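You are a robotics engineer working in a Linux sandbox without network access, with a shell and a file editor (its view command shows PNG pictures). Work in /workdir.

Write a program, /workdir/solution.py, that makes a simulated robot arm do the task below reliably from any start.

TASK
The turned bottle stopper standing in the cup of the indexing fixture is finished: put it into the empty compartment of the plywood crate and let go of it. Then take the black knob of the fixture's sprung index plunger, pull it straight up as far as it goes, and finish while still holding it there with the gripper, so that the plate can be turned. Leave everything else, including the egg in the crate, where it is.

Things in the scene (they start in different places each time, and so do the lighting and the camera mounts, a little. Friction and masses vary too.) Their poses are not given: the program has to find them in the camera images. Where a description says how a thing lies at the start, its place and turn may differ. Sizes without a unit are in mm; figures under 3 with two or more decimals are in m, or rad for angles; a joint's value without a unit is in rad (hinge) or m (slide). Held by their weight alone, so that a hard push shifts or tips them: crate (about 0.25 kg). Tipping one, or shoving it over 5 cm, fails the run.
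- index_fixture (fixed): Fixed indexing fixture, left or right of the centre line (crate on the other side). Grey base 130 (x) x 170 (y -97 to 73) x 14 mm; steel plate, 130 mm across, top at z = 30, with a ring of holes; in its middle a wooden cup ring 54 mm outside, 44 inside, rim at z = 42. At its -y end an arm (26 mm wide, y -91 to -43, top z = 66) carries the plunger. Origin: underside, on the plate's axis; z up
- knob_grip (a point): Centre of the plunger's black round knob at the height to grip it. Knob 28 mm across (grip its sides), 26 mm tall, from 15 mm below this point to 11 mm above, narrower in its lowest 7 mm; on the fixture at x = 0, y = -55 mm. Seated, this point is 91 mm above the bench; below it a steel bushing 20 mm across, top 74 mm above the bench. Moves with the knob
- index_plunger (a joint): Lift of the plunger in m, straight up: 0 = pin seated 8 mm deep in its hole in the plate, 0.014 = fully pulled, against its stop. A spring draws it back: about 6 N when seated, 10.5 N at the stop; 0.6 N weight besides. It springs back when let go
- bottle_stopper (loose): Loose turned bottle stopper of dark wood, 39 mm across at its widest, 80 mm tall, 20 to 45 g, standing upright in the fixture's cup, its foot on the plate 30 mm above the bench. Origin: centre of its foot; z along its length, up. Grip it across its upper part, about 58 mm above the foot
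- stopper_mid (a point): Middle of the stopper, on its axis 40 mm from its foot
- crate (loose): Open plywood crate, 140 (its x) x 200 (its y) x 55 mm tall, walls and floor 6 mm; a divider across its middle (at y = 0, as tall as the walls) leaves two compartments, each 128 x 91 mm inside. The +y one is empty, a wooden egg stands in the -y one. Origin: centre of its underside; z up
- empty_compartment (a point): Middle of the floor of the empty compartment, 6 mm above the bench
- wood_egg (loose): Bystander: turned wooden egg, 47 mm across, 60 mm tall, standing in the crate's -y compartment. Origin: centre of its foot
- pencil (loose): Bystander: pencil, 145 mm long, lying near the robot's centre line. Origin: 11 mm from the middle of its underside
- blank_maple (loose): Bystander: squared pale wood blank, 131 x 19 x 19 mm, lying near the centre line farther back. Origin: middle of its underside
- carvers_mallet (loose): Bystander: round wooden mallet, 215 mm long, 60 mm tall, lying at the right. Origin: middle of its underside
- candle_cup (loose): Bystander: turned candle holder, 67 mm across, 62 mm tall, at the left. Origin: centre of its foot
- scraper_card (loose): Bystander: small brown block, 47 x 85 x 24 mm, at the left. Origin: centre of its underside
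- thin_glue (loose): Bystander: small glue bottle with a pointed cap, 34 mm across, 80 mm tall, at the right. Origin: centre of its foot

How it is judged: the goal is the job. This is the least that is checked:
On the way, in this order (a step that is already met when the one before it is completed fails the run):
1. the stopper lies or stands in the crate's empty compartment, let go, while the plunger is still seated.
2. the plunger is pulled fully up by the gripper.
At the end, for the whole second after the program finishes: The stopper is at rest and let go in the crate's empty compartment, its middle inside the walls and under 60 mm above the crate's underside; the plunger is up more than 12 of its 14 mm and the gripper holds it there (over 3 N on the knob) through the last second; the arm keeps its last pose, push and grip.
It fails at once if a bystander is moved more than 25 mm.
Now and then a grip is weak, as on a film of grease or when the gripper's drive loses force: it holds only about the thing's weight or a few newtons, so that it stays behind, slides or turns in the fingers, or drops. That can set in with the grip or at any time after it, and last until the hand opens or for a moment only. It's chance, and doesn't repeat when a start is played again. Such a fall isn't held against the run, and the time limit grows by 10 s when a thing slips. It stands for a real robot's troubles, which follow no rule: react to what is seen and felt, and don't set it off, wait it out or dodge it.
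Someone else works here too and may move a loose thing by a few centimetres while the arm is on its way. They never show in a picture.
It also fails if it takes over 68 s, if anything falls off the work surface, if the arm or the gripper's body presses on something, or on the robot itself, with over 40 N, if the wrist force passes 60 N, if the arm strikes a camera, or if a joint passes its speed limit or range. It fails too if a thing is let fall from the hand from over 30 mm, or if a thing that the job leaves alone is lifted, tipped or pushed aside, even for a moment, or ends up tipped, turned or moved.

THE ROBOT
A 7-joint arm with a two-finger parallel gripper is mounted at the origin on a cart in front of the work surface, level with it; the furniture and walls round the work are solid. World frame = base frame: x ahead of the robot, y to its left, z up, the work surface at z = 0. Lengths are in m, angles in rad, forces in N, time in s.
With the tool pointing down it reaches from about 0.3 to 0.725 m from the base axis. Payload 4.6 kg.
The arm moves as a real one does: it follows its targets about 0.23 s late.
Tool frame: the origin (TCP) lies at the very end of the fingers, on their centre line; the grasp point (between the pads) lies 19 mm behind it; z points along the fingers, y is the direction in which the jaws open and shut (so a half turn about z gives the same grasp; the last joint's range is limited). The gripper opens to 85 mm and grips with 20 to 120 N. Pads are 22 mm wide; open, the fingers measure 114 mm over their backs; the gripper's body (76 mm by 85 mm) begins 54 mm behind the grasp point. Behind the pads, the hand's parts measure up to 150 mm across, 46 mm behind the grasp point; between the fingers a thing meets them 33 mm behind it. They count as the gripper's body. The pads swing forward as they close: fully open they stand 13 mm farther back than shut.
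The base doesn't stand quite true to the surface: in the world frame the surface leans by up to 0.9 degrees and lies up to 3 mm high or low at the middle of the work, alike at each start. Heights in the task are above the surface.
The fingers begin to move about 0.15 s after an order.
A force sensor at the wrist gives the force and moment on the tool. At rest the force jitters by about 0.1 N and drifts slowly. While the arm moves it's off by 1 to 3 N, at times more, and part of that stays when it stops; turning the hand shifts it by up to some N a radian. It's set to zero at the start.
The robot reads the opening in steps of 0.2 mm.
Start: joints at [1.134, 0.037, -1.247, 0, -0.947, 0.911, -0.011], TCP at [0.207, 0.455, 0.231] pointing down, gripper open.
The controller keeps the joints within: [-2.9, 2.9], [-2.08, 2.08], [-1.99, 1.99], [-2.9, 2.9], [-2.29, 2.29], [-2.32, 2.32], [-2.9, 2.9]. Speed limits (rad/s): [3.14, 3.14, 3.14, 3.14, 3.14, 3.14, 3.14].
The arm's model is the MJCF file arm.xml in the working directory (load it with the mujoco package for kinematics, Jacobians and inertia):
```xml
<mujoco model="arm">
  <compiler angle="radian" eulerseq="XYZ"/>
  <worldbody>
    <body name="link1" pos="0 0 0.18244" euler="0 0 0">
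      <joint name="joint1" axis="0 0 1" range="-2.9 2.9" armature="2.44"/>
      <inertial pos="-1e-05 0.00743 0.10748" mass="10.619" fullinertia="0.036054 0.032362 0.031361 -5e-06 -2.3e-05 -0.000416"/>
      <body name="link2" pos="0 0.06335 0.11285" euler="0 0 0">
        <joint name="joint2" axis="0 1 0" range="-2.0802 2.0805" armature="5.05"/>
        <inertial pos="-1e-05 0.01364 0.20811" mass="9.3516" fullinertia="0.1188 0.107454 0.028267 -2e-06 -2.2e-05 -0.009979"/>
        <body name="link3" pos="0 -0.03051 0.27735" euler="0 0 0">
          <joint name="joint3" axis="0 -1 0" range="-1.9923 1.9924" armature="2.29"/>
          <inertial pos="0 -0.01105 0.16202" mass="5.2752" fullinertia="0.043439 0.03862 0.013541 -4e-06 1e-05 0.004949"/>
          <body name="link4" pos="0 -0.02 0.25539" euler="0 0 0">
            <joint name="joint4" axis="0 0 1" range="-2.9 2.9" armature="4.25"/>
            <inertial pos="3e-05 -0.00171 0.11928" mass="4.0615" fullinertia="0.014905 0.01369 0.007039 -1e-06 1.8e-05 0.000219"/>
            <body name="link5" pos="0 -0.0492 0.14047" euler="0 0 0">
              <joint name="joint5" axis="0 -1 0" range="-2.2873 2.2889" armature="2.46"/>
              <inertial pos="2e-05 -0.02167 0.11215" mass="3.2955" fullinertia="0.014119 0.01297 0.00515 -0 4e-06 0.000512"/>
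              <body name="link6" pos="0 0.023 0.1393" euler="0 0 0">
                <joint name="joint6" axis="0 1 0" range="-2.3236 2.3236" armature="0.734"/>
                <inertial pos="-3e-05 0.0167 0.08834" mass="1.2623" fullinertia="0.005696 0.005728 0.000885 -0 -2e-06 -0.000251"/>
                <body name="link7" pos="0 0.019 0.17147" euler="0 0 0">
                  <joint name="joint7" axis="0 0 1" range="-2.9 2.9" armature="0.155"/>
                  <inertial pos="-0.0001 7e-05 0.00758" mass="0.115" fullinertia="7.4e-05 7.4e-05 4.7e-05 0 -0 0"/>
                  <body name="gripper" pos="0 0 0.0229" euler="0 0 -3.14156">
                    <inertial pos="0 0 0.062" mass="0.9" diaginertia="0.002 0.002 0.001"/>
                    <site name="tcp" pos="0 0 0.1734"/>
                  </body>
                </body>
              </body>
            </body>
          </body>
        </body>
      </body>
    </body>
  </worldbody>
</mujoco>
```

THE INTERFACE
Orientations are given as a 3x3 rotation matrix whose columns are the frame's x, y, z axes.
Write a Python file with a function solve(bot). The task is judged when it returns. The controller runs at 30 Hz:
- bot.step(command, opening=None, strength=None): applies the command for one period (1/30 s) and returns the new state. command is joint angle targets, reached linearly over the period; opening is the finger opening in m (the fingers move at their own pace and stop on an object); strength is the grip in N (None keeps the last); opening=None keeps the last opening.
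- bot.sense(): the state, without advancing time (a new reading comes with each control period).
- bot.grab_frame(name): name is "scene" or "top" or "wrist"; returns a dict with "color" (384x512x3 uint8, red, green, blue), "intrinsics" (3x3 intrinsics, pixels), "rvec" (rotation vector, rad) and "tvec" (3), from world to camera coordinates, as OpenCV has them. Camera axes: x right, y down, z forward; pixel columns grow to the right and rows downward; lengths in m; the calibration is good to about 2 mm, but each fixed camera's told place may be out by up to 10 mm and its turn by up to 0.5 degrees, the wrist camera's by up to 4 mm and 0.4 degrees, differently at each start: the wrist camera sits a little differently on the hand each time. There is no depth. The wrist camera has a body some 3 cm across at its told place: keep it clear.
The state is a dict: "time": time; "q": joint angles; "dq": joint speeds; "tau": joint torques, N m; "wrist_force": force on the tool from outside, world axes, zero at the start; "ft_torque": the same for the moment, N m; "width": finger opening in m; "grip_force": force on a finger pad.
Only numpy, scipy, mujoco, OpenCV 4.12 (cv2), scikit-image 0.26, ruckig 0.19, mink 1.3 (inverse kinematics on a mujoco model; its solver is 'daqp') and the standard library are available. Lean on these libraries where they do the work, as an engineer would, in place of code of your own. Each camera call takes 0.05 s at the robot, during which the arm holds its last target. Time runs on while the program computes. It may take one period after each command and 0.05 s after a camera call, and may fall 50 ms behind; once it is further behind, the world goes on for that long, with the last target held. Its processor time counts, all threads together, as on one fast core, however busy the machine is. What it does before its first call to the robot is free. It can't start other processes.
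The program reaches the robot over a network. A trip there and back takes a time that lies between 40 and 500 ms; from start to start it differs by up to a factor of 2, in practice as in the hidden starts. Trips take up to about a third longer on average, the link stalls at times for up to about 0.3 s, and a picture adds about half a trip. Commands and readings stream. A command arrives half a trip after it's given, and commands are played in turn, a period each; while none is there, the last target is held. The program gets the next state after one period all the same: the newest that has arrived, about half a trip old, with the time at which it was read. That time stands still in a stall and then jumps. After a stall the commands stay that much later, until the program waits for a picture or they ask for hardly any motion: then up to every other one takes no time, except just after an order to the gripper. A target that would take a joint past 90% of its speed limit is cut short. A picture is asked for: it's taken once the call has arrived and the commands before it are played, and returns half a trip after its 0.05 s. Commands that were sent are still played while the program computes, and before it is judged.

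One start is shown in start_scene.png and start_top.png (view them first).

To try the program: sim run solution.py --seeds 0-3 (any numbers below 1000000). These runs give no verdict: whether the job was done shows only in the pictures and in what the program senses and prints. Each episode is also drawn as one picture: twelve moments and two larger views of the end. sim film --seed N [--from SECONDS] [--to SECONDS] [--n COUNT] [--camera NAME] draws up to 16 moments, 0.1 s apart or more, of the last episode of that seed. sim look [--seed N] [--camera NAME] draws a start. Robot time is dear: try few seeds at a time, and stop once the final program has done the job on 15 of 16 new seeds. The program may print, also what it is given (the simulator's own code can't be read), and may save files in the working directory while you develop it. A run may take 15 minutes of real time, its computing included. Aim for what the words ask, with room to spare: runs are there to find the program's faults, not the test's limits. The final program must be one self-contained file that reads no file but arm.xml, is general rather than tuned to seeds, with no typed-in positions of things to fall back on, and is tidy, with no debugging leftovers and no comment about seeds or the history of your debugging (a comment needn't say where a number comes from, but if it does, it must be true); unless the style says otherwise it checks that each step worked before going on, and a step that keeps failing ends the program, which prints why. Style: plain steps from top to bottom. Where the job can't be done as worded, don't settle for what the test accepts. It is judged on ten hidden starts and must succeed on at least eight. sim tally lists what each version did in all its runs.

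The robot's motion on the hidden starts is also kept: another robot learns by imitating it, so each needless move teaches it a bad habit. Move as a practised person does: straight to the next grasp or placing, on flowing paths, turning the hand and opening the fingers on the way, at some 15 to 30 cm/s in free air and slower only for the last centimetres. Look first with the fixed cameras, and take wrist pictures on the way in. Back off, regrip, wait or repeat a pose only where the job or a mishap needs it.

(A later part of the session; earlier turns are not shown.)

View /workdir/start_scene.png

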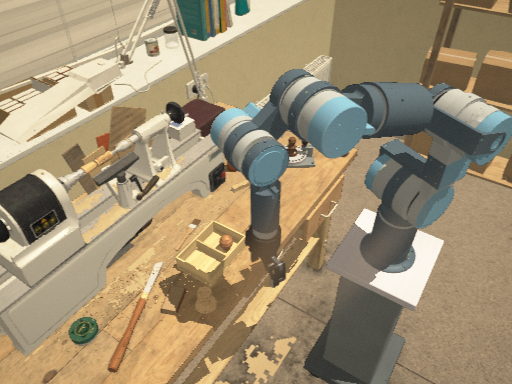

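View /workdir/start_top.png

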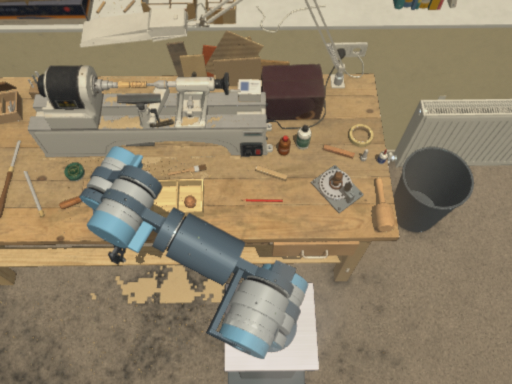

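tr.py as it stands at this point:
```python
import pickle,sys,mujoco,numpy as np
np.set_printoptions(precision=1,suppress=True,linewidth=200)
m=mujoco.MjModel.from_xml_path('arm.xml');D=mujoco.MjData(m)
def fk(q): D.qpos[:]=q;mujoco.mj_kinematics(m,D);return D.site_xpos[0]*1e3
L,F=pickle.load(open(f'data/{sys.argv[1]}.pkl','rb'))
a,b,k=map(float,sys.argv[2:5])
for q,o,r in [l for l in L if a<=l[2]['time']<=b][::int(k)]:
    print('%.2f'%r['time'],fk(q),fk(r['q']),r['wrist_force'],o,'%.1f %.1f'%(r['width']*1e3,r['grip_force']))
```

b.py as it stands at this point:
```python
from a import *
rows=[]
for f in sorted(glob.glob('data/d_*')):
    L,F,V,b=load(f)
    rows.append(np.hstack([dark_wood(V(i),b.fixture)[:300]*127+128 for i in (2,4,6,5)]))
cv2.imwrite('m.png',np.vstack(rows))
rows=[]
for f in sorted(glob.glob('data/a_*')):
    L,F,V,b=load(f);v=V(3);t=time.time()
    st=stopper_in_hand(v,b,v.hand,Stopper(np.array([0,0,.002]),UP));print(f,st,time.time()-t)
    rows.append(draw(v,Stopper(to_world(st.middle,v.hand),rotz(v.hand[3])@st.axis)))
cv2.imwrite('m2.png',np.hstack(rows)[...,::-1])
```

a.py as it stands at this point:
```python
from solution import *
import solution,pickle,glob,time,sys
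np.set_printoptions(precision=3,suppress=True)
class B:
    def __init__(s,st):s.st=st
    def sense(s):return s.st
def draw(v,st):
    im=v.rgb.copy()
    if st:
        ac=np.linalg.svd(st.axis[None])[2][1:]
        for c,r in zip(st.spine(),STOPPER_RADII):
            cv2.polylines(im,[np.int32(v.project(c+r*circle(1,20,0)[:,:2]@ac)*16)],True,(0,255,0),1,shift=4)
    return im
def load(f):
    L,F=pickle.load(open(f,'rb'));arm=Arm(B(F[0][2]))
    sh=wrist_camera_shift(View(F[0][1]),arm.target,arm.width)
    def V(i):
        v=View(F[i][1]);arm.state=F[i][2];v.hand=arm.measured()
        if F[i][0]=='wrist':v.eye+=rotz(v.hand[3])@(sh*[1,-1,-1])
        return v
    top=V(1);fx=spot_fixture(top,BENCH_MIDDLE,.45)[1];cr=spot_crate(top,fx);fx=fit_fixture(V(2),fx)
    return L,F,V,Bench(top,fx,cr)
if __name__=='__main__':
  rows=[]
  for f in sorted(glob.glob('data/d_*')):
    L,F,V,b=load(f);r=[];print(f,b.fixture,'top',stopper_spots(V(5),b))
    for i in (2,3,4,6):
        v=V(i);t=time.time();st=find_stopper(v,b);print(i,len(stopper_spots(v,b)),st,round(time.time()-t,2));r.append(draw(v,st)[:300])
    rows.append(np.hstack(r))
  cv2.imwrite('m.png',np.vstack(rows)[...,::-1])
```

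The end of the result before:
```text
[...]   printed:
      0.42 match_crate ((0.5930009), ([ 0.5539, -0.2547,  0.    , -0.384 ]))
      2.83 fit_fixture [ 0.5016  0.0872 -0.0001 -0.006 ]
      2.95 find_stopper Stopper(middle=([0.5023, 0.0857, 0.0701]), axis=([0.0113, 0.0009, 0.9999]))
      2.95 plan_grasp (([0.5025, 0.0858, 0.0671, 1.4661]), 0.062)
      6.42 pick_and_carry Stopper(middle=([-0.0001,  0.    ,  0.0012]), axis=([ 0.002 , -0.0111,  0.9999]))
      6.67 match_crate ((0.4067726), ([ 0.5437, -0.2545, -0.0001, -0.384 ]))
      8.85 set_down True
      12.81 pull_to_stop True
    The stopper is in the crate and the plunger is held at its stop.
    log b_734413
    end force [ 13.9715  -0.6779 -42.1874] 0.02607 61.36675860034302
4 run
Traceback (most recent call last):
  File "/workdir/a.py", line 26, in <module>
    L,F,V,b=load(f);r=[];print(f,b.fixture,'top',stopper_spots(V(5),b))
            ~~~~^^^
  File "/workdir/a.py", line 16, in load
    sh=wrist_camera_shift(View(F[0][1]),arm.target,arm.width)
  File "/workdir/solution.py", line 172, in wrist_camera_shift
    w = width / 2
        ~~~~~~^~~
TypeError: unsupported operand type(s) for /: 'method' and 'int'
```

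```bash
cd /workdir; sed -i 's/arm.target,arm.width)/arm.target,arm.width())/' a.py; python tr.py b_448594 14.3 17 2; echo; python tr.py b_050448 7.4 9.1 2; echo;  python tr.py b_050448 3.3 4.2 2; cat > b.py <<'E'
from a import *
rows=[]
for f in sorted(glob.glob('data/b_*')):
    L,F,V,b=load(f);v=V(2)
    rows.append(np.hstack([draw(v,find_stopper(v,b)),np.uint8(dark_wood(v,b.fixture)*127+128)[...,None].repeat(3,2),V(3).rgb]))
cv2.imwrite('m.png',np.vstack(rows)[...,::-1])
E
python b.py; ls pics | tail -3
```

View /workdir/m.png

```text
14.32 [445.7 252.2 143.6] [461.6 160.2 148.7] [ 0.1  2.  -0.9] 0.049125 49.2 0.0
14.38 [444.9 257.3 135.1] [459.1 176.1 149.1] [-0.8  1.7 -1.6] 0.049125 49.2 0.0
14.43 [444.6 259.2 123.3] [456.5 191.7 149.4] [-0.9  2.5 -0.2] 0.049125 49.2 0.0
14.52 [444.5 259.4 109.8] [453.1 212.2 149.4] [0.1 1.9 0.3] 0.049125 49.2 0.0
14.57 [444.5 259.4  96.4] [451.  224.6 148.2] [0.  2.1 1.5] 0.049125 49.2 0.0
14.64 [444.5 259.4  85. ] [448.6 236.  145. ] [0.3 3.5 0.9] 0.049125 49.2 0.0
14.72 [444.5 259.4  77. ] [447.2 245.6 138.8] [-0.   4.4  0.6] 0.049125 49.2 0.0
14.78 [444.5 259.4  73. ] [446.5 250.6 131.5] [0.2 3.2 0.6] 0.049125 49.2 0.0
14.85 [444.5 259.4  71.9] [445.9 254.7 119.8] [-0.3  4.2  0.7] 0.049125 49.2 0.0
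14.91 [444.5 259.4  71.8] [445.6 256.5 109.7] [ 0.2  3.2 -0.4] 0.049125 49.2 0.0
14.97 [444.5 259.4  72. ] [445.2 257.7  98.7] [ 1.3  2.2 -0. ] 0.0 49.2 0.0
15.04 [444.5 259.4  72.4] [444.9 258.3  89.6] [-0.1  1.9 -0.5] 0.0 49.2 0.0
15.11 [444.5 259.4  72.7] [444.6 258.7  83. ] [ 0.4  2.2 -0.2] 0.0 49.2 0.0
15.11 [444.5 259.4  73.1] [444.6 258.7  83. ] [ 0.4  2.2 -0.2] 0.0 49.2 0.0
15.11 [444.5 259.4  73.3] [444.6 258.7  83. ] [ 0.4  2.2 -0.2] 0.0 49.2 0.0
15.31 [444.5 259.4  73.3] [444.6 259.3  74.8] [0.4 2.6 0.1] 0.0 35.8 0.0
15.38 [444.5 259.4  73.3] [444.4 259.5  74.2] [-14.3   1.4  39.8] 0.0 26.2 58.0
15.43 [444.5 259.4  73.3] [444.3 259.6  74.2] [-10.7  -2.5  32.1] 0.0 26.2 57.3
15.51 [444.5 259.4  73.6] [444.3 259.6  74.2] [-10.9  -2.5  32.4] 0.0 26.2 57.3
15.57 [444.5 259.4  75.6] [444.3 259.6  74.2] [-10.8  -2.4  32.4] 0.0 26.2 57.3
15.64 [444.4 259.5  79.8] [444.3 259.6  74.2] [-10.5  -2.6  32.3] 0.0 26.2 57.3
15.71 [444.4 259.5  84.6] [444.3 259.6  74.2] [-10.8  -2.3  32.4] 0.0 26.2 57.3
15.78 [444.3 259.6  88. ] [444.3 259.6  74.2] [-10.8  -2.5  32.1] 0.0 26.2 57.3
15.84 [444.3 259.6  89.2] [444.3 259.6  74.3] [-10.8  -2.2  27.7] 0.0 26.2 57.2
15.91 [444.3 259.6  89.2] [444.2 259.5  74.5] [-6.   0.3  6.3] 0.0 26.2 58.5
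15.97 [444.3 259.6  89.5] [444.1 259.5  75.2] [-0.2  3.  -7.3] 0.0 26.1 59.3
16.04 [444.3 259.6  89.8] [444.1 259.5  77.8] [ 1.1  2.7 -7.9] 0.0 26.1 59.3
16.11 [444.3 259.6  90. ] [444.1 259.5  81.2] [ 1.7  1.7 -8.9] 0.0 26.1 59.4
16.18 [444.3 259.6  90.3] [444.1 259.5  84.3] [ 1.8  1.5 -9.5] 0.0 26.1 59.5
16.24 [444.3 259.6  90.6] [444.1 259.5  85.9] [  1.5   0.9 -10.6] 0.0 26.1 59.5
16.31 [444.3 259.6  90.8] [444.1 259.5  87.2] [  1.6   1.3 -10.6] 0.0 26.1 59.5
16.38 [444.3 259.6  91.1] [444.1 259.5  88.2] [  1.7   1.6 -11.1] 0.0 26.1 59.5
16.44 [444.3 259.6  91.4] [444.1 259.5  88.7] [  3.6   2.5 -23.7] 0.0 26.1 60.3
16.51 [444.3 259.6  91.4] [444.1 259.5  88.8] [  5.1   3.  -28.1] 0.0 26.1 60.6
16.57 [444.3 259.6  91.4] [444.  259.4  88.8] [  7.4   4.4 -35.3] 0.0 26.1 61.0
16.64 [444.3 259.6  91.4] [444.  259.4  88.9] [  8.8   5.4 -40.1] 0.0 25.9 61.3
16.72 [444.3 259.6  91.4] [444.  259.4  88.9] [ 10.    6.  -44.9] 0.0 25.9 61.5

7.42 [ 487.4 -219.8   64.8] [ 486.8 -220.6  121.3] [-0.2 -1.2  0.2] 0.0 36.0 20.0
7.48 [ 487.4 -219.8   54.8] [ 487.1 -220.5  114.2] [ 0.2 -0.7  0. ] 0.0 36.0 20.0
7.56 [ 487.4 -219.8   48.7] [ 487.4 -220.3  103. ] [-0.4 -1.4  0.2] 0.0 36.0 20.0
7.62 [ 487.4 -219.8   46.1] [ 487.6 -220.2   91.6] [ 0.2 -1.   0.3] 0.0 36.0 20.0
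7.69 [ 487.4 -219.8   45.7] [ 487.6 -220.1   80.1] [ 0.7 -1.9 -0.3] 0.0 36.0 20.0
7.76 [ 487.4 -219.8   45.7] [ 487.5 -219.9   69.6] [-0.2 -1.3 -0.4] 0.0 36.0 20.0
7.83 [ 487.4 -219.8   45.7] [ 487.4 -219.8   61.3] [-0.2 -0.9 -0.4] 0.0 36.0 20.0
7.89 [ 487.4 -219.8   45.7] [ 487.3 -219.8   55.4] [-0.4 -1.1 -1.2] 0.0 36.0 20.0
7.96 [ 487.4 -219.8   45.7] [ 487.4 -219.8   51.6] [-0.2 -1.3 -0.5] 0.0 36.0 20.0
8.03 [ 487.4 -219.8   45.7] [ 487.4 -219.8   49.4] [ 0.1 -1.4 -0.7] 0.0 36.0 20.0
8.09 [ 487.4 -219.8   45.7] [ 487.5 -219.9   48. ] [-0.  -0.7 -0.2] 0.0 36.0 20.0
8.16 [ 487.4 -219.8   45.7] [ 487.5 -219.9   47.2] [-0.2 -0.6 -0.2] 0.0 36.0 20.0
8.22 [ 487.4 -219.8   45.4] [ 487.5 -219.9   46.6] [-0.2 -0.8 -0.4] 0.0 36.0 20.0
8.29 [ 487.4 -219.8   45. ] [ 487.5 -219.9   46.3] [-0.1 -0.8 -0.1] 0.0 36.0 20.0
8.36 [ 487.4 -219.8   44.7] [ 487.5 -219.9   46.1] [-0.  -0.7  0.2] 0.0 36.0 20.0
8.43 [ 487.4 -219.8   44.5] [ 487.6 -219.9   45.9] [-0.6 -1.7  3.7] 0.0 36.0 20.4
8.49 [ 487.4 -219.8   46.4] [ 487.7 -220.    45.9] [-1.  -2.2  6.8] 0.058135 36.0 20.8
8.56 [ 487.4 -219.8   46.4] [ 487.7 -220.2   45.8] [-2.2 -2.4 10.5] 0.058135 36.0 21.2
8.62 [ 487.4 -219.8   46.4] [ 487.8 -220.2   45.8] [-1.9 -2.1 10.6] 0.058135 36.0 21.2
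8.69 [ 487.4 -219.8   46.4] [ 487.8 -220.2   45.8] [-2.  -2.  10.7] 0.058135 36.0 21.2
8.75 [ 487.4 -219.8   46.4] [ 487.7 -220.2   45.8] [ 0.3 -1.1  0.6] 0.058135 40.8 0.0
8.82 [ 487.4 -219.8   46.5] [ 487.7 -220.2   45.8] [ 0.1 -1.1  0.4] 0.058135 51.6 0.0
8.89 [ 487.4 -219.8   47.4] [ 487.7 -220.2   45.8] [-0.1 -0.9  0.3] 0.058135 57.9 0.0
8.96 [ 487.4 -219.8   51.1] [ 487.7 -220.1   45.8] [-0.1 -0.9  0.4] 0.058135 58.1 0.0
9.02 [ 487.4 -219.8   58.6] [ 487.4 -220.    45.8] [ 0.1 -1.   0.5] 0.058135 58.1 0.0
9.09 [ 487.4 -219.8   70. ] [ 487.  -219.8   46. ] [ 0.2 -1.4  0.1] 0.058135 58.1 0.0

3.33 [435.  178.9  69.6] [435.2 179.6 113.8] [-0.1  0.6 -0. ] 0.062 62.0 0.0
3.40 [435.  178.9  67.9] [435.3 179.4 102.9] [ 0.5  0.  -0.3] 0.062 62.0 0.0
3.47 [435.  178.9  67.8] [435.2 179.2  92.6] [ 0.7  0.2 -0.9] 0.062 62.0 0.0
3.53 [435.  178.9  68. ] [435.1 179.1  84.2] [-0.2  0.2 -0.8] 0.0 62.0 0.0
3.59 [435.  178.9  68.3] [435.  179.   78.7] [-0.1  0.3 -0.6] 0.0 62.0 0.0
3.67 [435.  178.9  68.7] [435.  179.   74.1] [ 0.  -0.4  0.1] 0.0 62.0 0.0
3.73 [435.  178.9  69.1] [435.  179.   71.7] [ 0.3 -0.  -0.2] 0.0 60.6 0.0
3.80 [435.  178.9  69.3] [435.1 179.   70.4] [ 0.1 -0.4  0.5] 0.0 51.3 0.0
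3.86 [435.  178.9  69.3] [435.1 179.   69.8] [-0.  -0.2  0. ] 0.0 42.6 0.0
3.93 [435.  178.9  69.3] [435.3 179.   69.7] [-1.8 -0.6 17. ] 0.0 36.1 19.1
4.00 [435.  178.9  69.3] [435.3 179.1  69.7] [-2.3 -0.2 16.2] 0.0 36.1 19.1
4.07 [435.  178.9  70.3] [435.3 179.1  69.7] [-2.3 -0.3 16.3] 0.0 36.1 19.1
4.13 [435.  178.9  73.9] [435.3 179.1  69.7] [-2.3 -0.4 16.3] 0.0 36.1 19.1
4.20 [435.  178.9  81.4] [435.3 179.1  69.7] [-2.5 -0.6 16.4] 0.0 36.1 19.1
look_6.png
look_7.png
look_8.png
```

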